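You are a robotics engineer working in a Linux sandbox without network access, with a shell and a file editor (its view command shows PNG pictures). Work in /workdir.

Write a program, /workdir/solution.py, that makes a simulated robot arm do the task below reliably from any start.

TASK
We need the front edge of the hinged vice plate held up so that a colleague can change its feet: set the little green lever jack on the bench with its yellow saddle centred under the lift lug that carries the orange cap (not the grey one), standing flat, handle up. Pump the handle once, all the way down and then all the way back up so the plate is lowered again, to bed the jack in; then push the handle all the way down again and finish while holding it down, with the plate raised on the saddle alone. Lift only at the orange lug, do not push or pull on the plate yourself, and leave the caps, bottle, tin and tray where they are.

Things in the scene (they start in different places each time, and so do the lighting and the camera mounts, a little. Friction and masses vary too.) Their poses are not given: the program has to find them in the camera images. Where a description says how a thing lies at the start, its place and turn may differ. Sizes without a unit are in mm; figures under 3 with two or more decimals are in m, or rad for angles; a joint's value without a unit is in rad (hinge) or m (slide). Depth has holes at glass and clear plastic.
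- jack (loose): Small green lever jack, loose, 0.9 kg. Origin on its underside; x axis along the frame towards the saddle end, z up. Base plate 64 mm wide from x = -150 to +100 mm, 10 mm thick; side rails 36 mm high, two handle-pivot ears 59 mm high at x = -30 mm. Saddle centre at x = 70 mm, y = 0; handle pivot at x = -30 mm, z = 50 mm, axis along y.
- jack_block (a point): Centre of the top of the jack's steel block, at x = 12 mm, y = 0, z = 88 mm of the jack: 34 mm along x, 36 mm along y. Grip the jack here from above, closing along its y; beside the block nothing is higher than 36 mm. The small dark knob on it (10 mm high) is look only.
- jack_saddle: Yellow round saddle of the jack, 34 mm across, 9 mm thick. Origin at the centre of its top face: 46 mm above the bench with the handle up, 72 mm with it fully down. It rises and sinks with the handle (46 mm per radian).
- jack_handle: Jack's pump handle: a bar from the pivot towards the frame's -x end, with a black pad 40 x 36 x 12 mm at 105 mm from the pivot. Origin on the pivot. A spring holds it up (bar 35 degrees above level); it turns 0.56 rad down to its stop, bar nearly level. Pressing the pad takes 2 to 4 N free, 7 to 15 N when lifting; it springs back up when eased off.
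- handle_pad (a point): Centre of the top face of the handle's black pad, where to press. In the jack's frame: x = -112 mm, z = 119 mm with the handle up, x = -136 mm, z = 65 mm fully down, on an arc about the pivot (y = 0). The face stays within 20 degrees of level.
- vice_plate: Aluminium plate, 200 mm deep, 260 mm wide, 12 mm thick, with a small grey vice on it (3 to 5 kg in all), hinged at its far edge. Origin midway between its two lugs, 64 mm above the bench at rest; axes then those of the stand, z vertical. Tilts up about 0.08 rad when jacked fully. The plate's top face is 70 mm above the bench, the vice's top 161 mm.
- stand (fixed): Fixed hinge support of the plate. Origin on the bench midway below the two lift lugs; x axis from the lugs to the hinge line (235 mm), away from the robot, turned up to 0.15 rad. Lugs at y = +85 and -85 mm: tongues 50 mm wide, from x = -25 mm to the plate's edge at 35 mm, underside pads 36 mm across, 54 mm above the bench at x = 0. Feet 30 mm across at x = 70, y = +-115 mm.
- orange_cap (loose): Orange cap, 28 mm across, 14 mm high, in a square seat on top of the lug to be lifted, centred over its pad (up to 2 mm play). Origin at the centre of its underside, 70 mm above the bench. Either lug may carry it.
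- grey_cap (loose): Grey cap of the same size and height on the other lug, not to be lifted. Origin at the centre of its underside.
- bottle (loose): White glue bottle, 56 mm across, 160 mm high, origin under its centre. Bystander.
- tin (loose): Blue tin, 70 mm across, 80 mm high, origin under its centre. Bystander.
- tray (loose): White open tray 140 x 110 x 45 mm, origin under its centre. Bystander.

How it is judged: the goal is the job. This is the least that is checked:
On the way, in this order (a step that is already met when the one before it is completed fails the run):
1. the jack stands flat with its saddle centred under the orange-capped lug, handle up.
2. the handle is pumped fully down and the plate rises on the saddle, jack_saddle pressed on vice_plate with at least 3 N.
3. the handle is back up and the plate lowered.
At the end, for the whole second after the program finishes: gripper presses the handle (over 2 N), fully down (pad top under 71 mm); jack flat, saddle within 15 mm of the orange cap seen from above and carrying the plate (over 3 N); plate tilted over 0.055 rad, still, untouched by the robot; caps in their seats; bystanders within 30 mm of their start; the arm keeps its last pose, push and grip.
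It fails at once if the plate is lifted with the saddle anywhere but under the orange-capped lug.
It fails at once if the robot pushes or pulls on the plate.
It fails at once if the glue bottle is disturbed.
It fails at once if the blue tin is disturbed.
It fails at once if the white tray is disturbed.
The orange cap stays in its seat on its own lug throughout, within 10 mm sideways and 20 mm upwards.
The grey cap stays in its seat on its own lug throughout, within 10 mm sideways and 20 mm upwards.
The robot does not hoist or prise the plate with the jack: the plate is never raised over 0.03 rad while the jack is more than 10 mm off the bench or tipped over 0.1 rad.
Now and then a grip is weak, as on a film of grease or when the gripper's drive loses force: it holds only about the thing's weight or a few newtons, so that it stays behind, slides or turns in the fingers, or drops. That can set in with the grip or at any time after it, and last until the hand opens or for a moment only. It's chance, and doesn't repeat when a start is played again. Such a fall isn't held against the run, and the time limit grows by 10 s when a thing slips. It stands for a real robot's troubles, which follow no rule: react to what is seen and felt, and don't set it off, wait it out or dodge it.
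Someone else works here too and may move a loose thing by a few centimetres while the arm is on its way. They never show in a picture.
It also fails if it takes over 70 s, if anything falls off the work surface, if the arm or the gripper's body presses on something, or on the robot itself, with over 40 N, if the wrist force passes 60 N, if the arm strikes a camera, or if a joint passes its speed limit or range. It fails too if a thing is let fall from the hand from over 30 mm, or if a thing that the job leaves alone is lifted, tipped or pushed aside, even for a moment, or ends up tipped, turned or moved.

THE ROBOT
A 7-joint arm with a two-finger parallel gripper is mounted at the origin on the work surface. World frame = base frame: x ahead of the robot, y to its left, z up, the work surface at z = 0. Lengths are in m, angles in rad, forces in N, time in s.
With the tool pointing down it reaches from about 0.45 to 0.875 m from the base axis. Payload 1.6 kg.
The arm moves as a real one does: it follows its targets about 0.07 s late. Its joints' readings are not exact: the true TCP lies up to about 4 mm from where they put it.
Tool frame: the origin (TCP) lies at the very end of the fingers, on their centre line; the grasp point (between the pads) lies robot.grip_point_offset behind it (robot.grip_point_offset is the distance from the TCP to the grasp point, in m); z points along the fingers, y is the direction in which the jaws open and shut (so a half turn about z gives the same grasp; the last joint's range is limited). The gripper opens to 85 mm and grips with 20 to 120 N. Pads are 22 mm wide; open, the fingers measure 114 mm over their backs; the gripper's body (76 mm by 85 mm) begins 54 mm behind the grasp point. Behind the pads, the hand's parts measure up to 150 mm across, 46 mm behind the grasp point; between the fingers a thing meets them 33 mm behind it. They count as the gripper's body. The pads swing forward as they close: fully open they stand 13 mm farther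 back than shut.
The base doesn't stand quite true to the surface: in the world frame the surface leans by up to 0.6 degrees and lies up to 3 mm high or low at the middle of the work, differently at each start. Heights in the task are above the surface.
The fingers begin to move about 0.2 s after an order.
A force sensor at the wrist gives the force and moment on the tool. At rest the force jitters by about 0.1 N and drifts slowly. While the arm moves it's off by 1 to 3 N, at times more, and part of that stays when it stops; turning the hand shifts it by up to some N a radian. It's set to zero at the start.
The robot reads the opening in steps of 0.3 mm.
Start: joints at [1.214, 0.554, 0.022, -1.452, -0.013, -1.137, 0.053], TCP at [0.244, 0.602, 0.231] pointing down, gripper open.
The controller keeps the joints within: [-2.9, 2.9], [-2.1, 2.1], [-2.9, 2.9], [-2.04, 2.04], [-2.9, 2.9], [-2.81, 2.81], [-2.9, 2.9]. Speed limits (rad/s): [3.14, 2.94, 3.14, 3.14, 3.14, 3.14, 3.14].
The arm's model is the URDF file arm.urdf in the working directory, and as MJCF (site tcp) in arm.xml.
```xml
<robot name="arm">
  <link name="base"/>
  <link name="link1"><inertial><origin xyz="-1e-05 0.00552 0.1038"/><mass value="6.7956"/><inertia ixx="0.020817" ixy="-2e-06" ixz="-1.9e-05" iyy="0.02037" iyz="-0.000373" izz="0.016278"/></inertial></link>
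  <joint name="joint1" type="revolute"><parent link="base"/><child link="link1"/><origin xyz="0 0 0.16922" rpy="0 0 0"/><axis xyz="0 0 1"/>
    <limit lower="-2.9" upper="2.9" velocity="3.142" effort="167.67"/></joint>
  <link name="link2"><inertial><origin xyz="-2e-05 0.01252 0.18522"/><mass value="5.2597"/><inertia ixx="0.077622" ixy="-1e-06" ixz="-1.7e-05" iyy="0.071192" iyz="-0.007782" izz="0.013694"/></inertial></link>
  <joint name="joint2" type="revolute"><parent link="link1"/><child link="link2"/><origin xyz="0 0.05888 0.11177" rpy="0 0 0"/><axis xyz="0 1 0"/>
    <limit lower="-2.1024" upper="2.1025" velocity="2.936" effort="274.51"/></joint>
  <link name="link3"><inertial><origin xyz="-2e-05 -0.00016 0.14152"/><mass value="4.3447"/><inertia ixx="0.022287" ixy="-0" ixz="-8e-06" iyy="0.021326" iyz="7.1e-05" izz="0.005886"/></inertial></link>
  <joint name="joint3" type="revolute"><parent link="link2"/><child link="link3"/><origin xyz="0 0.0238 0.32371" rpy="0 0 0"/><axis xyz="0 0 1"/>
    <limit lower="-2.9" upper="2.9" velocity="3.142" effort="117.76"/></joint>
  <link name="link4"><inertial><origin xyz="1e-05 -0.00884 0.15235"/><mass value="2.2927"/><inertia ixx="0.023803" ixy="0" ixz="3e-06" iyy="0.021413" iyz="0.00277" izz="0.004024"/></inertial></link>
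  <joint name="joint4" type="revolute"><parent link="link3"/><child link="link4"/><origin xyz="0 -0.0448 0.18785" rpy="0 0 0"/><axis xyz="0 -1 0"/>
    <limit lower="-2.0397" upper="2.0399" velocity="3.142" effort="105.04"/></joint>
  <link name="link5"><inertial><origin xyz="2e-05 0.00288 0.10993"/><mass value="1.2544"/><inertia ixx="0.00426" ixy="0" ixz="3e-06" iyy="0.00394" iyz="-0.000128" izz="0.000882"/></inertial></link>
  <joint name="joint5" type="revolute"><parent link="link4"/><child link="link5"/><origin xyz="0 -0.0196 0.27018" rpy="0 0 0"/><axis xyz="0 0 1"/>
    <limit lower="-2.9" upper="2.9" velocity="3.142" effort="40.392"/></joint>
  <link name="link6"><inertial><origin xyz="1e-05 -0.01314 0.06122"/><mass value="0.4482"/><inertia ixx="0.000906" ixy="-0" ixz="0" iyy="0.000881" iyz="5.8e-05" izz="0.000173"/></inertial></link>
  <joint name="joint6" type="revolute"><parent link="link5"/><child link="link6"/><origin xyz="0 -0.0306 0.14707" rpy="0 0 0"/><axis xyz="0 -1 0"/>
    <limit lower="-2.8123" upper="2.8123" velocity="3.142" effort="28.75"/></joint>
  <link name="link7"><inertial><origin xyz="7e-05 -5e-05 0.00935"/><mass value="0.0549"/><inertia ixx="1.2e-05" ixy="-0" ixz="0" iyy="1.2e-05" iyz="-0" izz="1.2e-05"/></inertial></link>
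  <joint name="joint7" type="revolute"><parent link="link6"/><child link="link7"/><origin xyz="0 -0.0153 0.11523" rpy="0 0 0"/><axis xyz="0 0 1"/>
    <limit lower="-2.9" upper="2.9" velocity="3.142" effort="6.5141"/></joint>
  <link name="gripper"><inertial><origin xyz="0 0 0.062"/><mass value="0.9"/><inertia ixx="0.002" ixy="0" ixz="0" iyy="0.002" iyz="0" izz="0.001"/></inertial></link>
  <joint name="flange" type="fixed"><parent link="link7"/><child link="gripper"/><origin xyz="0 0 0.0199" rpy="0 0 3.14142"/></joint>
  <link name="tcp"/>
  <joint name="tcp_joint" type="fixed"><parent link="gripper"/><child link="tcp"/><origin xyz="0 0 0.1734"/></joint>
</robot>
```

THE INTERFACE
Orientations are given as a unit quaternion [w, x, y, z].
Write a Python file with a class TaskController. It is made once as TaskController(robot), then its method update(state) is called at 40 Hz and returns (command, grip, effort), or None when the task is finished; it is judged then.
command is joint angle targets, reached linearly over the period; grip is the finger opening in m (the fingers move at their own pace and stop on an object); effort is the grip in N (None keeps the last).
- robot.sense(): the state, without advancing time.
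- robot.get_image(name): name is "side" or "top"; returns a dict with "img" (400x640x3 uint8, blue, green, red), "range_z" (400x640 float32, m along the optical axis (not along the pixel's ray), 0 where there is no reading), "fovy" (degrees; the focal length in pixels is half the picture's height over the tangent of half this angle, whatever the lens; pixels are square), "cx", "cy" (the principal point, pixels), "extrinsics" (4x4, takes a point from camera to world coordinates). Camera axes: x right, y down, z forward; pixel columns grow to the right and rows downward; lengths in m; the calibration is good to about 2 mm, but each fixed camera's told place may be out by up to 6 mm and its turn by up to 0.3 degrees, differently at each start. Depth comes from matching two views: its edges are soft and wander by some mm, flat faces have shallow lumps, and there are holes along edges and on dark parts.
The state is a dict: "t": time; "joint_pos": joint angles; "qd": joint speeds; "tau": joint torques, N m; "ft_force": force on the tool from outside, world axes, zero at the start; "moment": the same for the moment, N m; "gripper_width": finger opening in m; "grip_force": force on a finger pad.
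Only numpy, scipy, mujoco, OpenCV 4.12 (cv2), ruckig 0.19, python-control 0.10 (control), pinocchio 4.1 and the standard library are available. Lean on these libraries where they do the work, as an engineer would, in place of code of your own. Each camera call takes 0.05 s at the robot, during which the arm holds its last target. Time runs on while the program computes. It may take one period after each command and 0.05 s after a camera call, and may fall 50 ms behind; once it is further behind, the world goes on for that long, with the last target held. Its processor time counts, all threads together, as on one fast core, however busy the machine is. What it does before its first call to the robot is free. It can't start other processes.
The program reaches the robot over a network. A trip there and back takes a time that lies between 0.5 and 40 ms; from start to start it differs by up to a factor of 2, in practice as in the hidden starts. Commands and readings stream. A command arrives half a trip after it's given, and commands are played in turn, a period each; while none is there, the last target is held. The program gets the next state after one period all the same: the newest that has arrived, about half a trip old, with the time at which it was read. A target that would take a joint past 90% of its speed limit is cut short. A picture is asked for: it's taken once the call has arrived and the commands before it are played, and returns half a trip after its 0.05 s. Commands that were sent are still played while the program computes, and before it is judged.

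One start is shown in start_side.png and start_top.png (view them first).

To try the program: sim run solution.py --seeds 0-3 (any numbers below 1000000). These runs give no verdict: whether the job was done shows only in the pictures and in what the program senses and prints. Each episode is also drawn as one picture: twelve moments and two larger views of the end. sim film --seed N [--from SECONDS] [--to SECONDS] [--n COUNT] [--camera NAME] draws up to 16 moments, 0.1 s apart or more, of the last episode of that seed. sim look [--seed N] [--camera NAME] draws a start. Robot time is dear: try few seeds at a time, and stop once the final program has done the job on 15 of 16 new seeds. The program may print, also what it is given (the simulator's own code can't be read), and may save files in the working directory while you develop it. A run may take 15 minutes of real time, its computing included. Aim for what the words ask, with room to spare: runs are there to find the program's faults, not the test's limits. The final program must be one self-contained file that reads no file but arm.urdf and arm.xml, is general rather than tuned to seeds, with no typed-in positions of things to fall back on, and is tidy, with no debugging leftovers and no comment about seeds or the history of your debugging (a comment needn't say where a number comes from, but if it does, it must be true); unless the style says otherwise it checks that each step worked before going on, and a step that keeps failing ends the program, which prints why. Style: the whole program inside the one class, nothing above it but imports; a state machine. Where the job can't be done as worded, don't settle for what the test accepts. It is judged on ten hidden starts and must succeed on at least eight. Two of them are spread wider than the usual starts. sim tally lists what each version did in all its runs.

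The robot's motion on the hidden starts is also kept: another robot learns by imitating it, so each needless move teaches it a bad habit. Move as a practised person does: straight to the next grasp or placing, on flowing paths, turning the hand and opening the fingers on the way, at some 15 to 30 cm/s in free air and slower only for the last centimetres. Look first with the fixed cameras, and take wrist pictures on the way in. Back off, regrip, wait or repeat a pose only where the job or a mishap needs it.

View /workdir/start_side.png

View /workdir/start_top.png

```bash
cd /workdir; ls -la; cat arm.xml; sim --help; sim run --help; sim film --help; sim look --help; nproc
```

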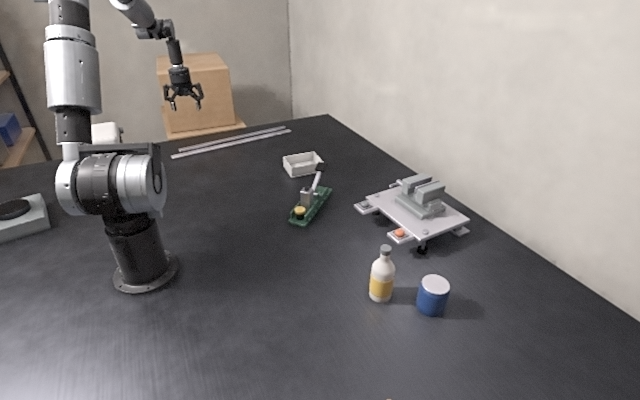

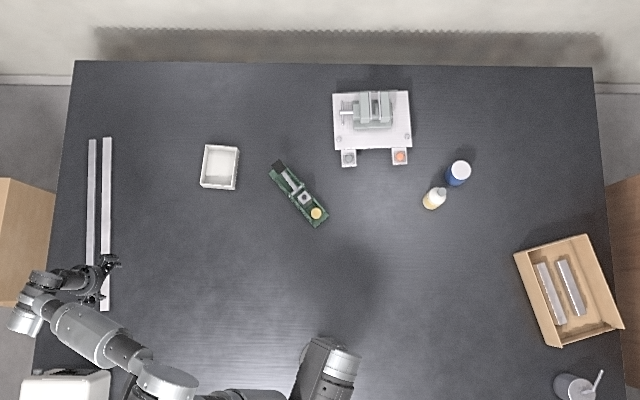

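```text
total 676
drwxr-xr-x  3 agent agent   4096 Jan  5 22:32 .
drwxr-xr-x 23 root  root    4096 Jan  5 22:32 ..
-rw-r--r--  1 agent agent   3477 Jan  1  1970 arm.urdf
-rw-r--r--  1 agent agent   2410 Jan  1  1970 arm.xml
drwxr-xr-x  2 agent agent   4096 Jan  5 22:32 pics
-rw-r--r--  1 agent agent 312854 Jan  1  1970 start_side.png
-rw-r--r--  1 agent agent 355180 Jan  1  1970 start_top.png
<mujoco model="arm">
  <compiler angle="radian" eulerseq="XYZ"/>
  <worldbody>
    <body name="link1" pos="0 0 0.16922" euler="0 0 0">
      <joint name="joint1" axis="0 0 1" range="-2.9 2.9" armature="4.33"/>
      <inertial pos="-1e-05 0.00552 0.1038" mass="6.7956" fullinertia="0.020817 0.02037 0.016278 -2e-06 -1.9e-05 -0.000373"/>
      <body name="link2" pos="0 0.05888 0.11177" euler="0 0 0">
        <joint name="joint2" axis="0 1 0" range="-2.1024 2.1025" armature="11.4"/>
        <inertial pos="-2e-05 0.01252 0.18522" mass="5.2597" fullinertia="0.077622 0.071192 0.013694 -1e-06 -1.7e-05 -0.007782"/>
        <body name="link3" pos="0 0.0238 0.32371" euler="0 0 0">
          <joint name="joint3" axis="0 0 1" range="-2.9 2.9" armature="2.45"/>
          <inertial pos="-2e-05 -0.00016 0.14152" mass="4.3447" fullinertia="0.022287 0.021326 0.005886 -0 -8e-06 7.1e-05"/>
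          <body name="link4" pos="0 -0.0448 0.18785" euler="0 0 0">
            <joint name="joint4" axis="0 -1 0" range="-2.0397 2.0399" armature="1.44"/>
            <inertial pos="1e-05 -0.00884 0.15235" mass="2.2927" fullinertia="0.023803 0.021413 0.004024 0 3e-06 0.00277"/>
            <body name="link5" pos="0 -0.0196 0.27018" euler="0 0 0">
              <joint name="joint5" axis="0 0 1" range="-2.9 2.9" armature="0.247"/>
              <inertial pos="2e-05 0.00288 0.10993" mass="1.2544" fullinertia="0.00426 0.00394 0.000882 0 3e-06 -0.000128"/>
              <body name="link6" pos="0 -0.0306 0.14707" euler="0 0 0">
                <joint name="joint6" axis="0 -1 0" range="-2.8123 2.8123" armature="0.15"/>
                <inertial pos="1e-05 -0.01314 0.06122" mass="0.4482" fullinertia="0.000906 0.000881 0.000173 -0 0 5.8e-05"/>
                <body name="link7" pos="0 -0.0153 0.11523" euler="0 0 0">
                  <joint name="joint7" axis="0 0 1" range="-2.9 2.9" armature="0.0121"/>
                  <inertial pos="7e-05 -5e-05 0.00935" mass="0.0549" fullinertia="1.2e-05 1.2e-05 1.2e-05 -0 0 -0"/>
                  <body name="gripper" pos="0 0 0.0199" euler="0 0 3.14142">
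                    <inertial pos="0 0 0.062" mass="0.9" diaginertia="0.002 0.002 0.001"/>
                    <site name="tcp" pos="0 0 0.1734"/>
                  </body>
                </body>
              </body>
            </body>
          </body>
        </body>
      </body>
    </body>
  </worldbody>
</mujoco>usage: sim [-h] {run,look,film,tally} ...

positional arguments:
  {run,look,film,tally}

options:
  -h, --help            show this help message and exit
usage: sim run [-h] [--seeds SEEDS] [--film] program

positional arguments:
  program

options:
  -h, --help     show this help message and exit
  --seeds SEEDS
  --film
usage: sim film [-h] [--seed SEED] [--from START] [--to STOP] [--n N]
                [--camera CAMERA]

options:
  -h, --help       show this help message and exit
  --seed SEED
  --from START
  --to STOP
  --n N
  --camera CAMERA
usage: sim look [-h] [--seed SEED] [--camera CAMERA]

options:
  -h, --help       show this help message and exit
  --seed SEED
  --camera CAMERA
4
```

```bash
cd /workdir; mkdir -p data; cat > grab.py <<'E'
import numpy as np, pickle, os, time
class TaskController:
    def __init__(s, robot):
        s.r=robot
    def update(s, st):
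        print([a for a in dir(s.r) if not a.startswith('_')], s.r.grip_point_offset, st)
        d={n:s.r.get_image(n) for n in ('top','side')}
        d['top2']=s.r.get_image('top'); d['side2']=s.r.get_image('side')
        f='data/g_%d.pkl'%int(time.time()*1000+np.random.randint(1000)*1e13)
        pickle.dump(d,open(f,'wb')); print(f)
        for n in ('top','side'): print({k:v for k,v in d[n].items() if k not in('img','range_z')})
        return None
E
time sim run grab.py --seeds 0-1; ls data pics; sim look --seed 2; sim tally
```

```text
seed 0: ran (1.62 s)
  peaks (forces smoothed over 0.04 s; joint_speed as a share of its limit): {'wrist_N': 0.02, 'joint_speed': 0.0}
  printed:
    ['MotionError', 'get_image', 'grip_point_offset', 'sense'] 0.0187 {'t': 0.0, 'joint_pos': array([ 1.21419422,  0.5537097 ,  0.02248238, -1.45252913, -0.01292193,
           -1.13658999,  0.05281549]), 'qd': array([-8.30970410e-04, -2.97814837e-04, -4.92915438e-04,  9.03313157e-06,
            1.00888467e-03,  1.65522127e-03,  1.81257382e-05]), 'tau': array([-6.08370288e-02, -4.57737861e+01, -1.70776369e+00,  1.26441626e+01,
           -5.43108045e-01, -8.07002331e-03,  8.79640442e-03]), 'ft_force': array([0., 0., 0.]), 'moment': array([-0.00135259, -0.0008749 , -0.00203451]), 'grip_force': 0.0, 'gripper_width': 0.085544}
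    data/g_1851799188410275.pkl
    {'fovy': 48.356585574228156, 'cx': 320.65714628377583, 'cy': 202.2293362435165, 'extrinsics': array([[-0.00728554, -0.9803732 ,  0.197016  ,  0.23655753],
           [-0.9999626 ,  0.00806072,  0.00313294, -0.00156325],
           [-0.00465954, -0.19698581, -0.98039527,  1.50853304],
           [ 0.        ,  0.        ,  0.        ,  1.        ]])}
    {'fovy': 57.994274933787075, 'cx': 312.03577448210285, 'cy': 199.84116853230398, 'extrinsics': array([[ 0.90478217, -0.21767231,  0.3660437 ,  0.10262703],
           [-0.42584727, -0.47216985,  0.77182235, -0.88134291],
           [ 0.00483045, -0.85420981, -0.51990602,  0.69269955],
           [ 0.        ,  0.        ,  0.        ,  1.        ]])}
seed 1: ran (1.64 s)
  peaks (forces smoothed over 0.04 s; joint_speed as a share of its limit): {'wrist_N': 0.02, 'joint_speed': 0.0}
  printed:
    ['MotionError', 'get_image', 'grip_point_offset', 'sense'] 0.0187 {'t': 0.0, 'joint_pos': array([ 1.21421773,  0.55438075,  0.02246855, -1.45154393, -0.01291714,
           -1.1365662 ,  0.05279584]), 'qd': array([-7.33037185e-04,  9.40600150e-06,  8.42804529e-04,  8.82272649e-04,
            3.45375493e-04,  1.41013675e-04,  1.52594142e-04]), 'tau': array([-3.64019372e-01, -4.10112948e+01, -1.75824758e+00,  1.43345368e+01,
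           -5.47356129e-01,  1.04451230e-02,  8.64901486e-03]), 'ft_force': array([0., 0., 0.]), 'moment': array([ 0.00200767, -0.00459346,  0.00135902]), 'grip_force': 0.0, 'gripper_width': 0.085544}
    data/g_2591799188410338.pkl
    {'fovy': 48.356585574228156, 'cx': 320.65714628377583, 'cy': 202.2293362435165, 'extrinsics': array([[-3.70399317e-02, -9.80059305e-01,  1.95222440e-01,
             2.31448330e-01],
           [-9.99277958e-01,  3.79792130e-02,  1.06900540e-03,
             1.82434290e-02],
           [-8.46208333e-03, -1.95041886e-01, -9.80758409e-01,
             1.52919040e+00],
           [ 0.00000000e+00,  0.00000000e+00,  0.00000000e+00,
             1.00000000e+00]])}
    {'fovy': 57.994274933787075, 'cx': 312.03577448210285, 'cy': 199.84116853230398, 'extrinsics': array([[ 0.8962887 , -0.26168445,  0.35803327,  0.10796563],
           [-0.44241779, -0.47201839,  0.76253861, -0.86275502],
           [-0.03054621, -0.84185503, -0.53883861,  0.71307567],
           [ 0.        ,  0.        ,  0.        ,  1.        ]])}
2 run
data:
g_1851799188410275.pkl
g_2591799188410338.pkl

pics:
picture: /workdir/pics/look_1.png
version 1, grab.py: 2 runs, on seeds 0-1; peak wrist force 0 N, highest fall 0 mm, largest shift of a thing to be left alone 0 mm
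The program as it stands hasn't run.

real	0m3.737s
user	0m0.027s
sys	0m0.012s
```

View /workdir/pics/look_1.png

```bash
cd /workdir; mv data/g_185* data/s0.pkl; mv data/g_259* data/s1.pkl; cat > v.py <<'E'
import pickle,numpy as np,cv2,sys
def cloud(d):
    z=d['range_z'];h,w=z.shape;f=h/2/np.tan(np.radians(d['fovy'])/2)
    u,v=np.meshgrid(np.arange(w),np.arange(h))
    P=np.stack([(u-d['cx'])/f*z,(v-d['cy'])/f*z,z],-1);E=d['extrinsics']
    return P@E[:3,:3].T+E[:3,3]
if __name__=='__main__':
    D=pickle.load(open(sys.argv[1],'rb'));rows=[]
    for n,(x,y) in(('top',(240,70)),('side',(265,120))):
        d=D[n];P=cloud(d)
        H=cv2.applyColorMap(np.clip((P[...,2]+.01)/.14*255,0,255).astype('uint8'),cv2.COLORMAP_TURBO);H[d['range_z']==0]=0
        rows.append(np.hstack([cv2.resize(a[y:y+170,x:x+220],None,fx=4,fy=4,interpolation=cv2.INTER_NEAREST) for a in(d['img'],H)]))
    cv2.imwrite('pics/v.png',np.vstack(rows))
E
python v.py data/s0.pkl
```

View /workdir/pics/v.png

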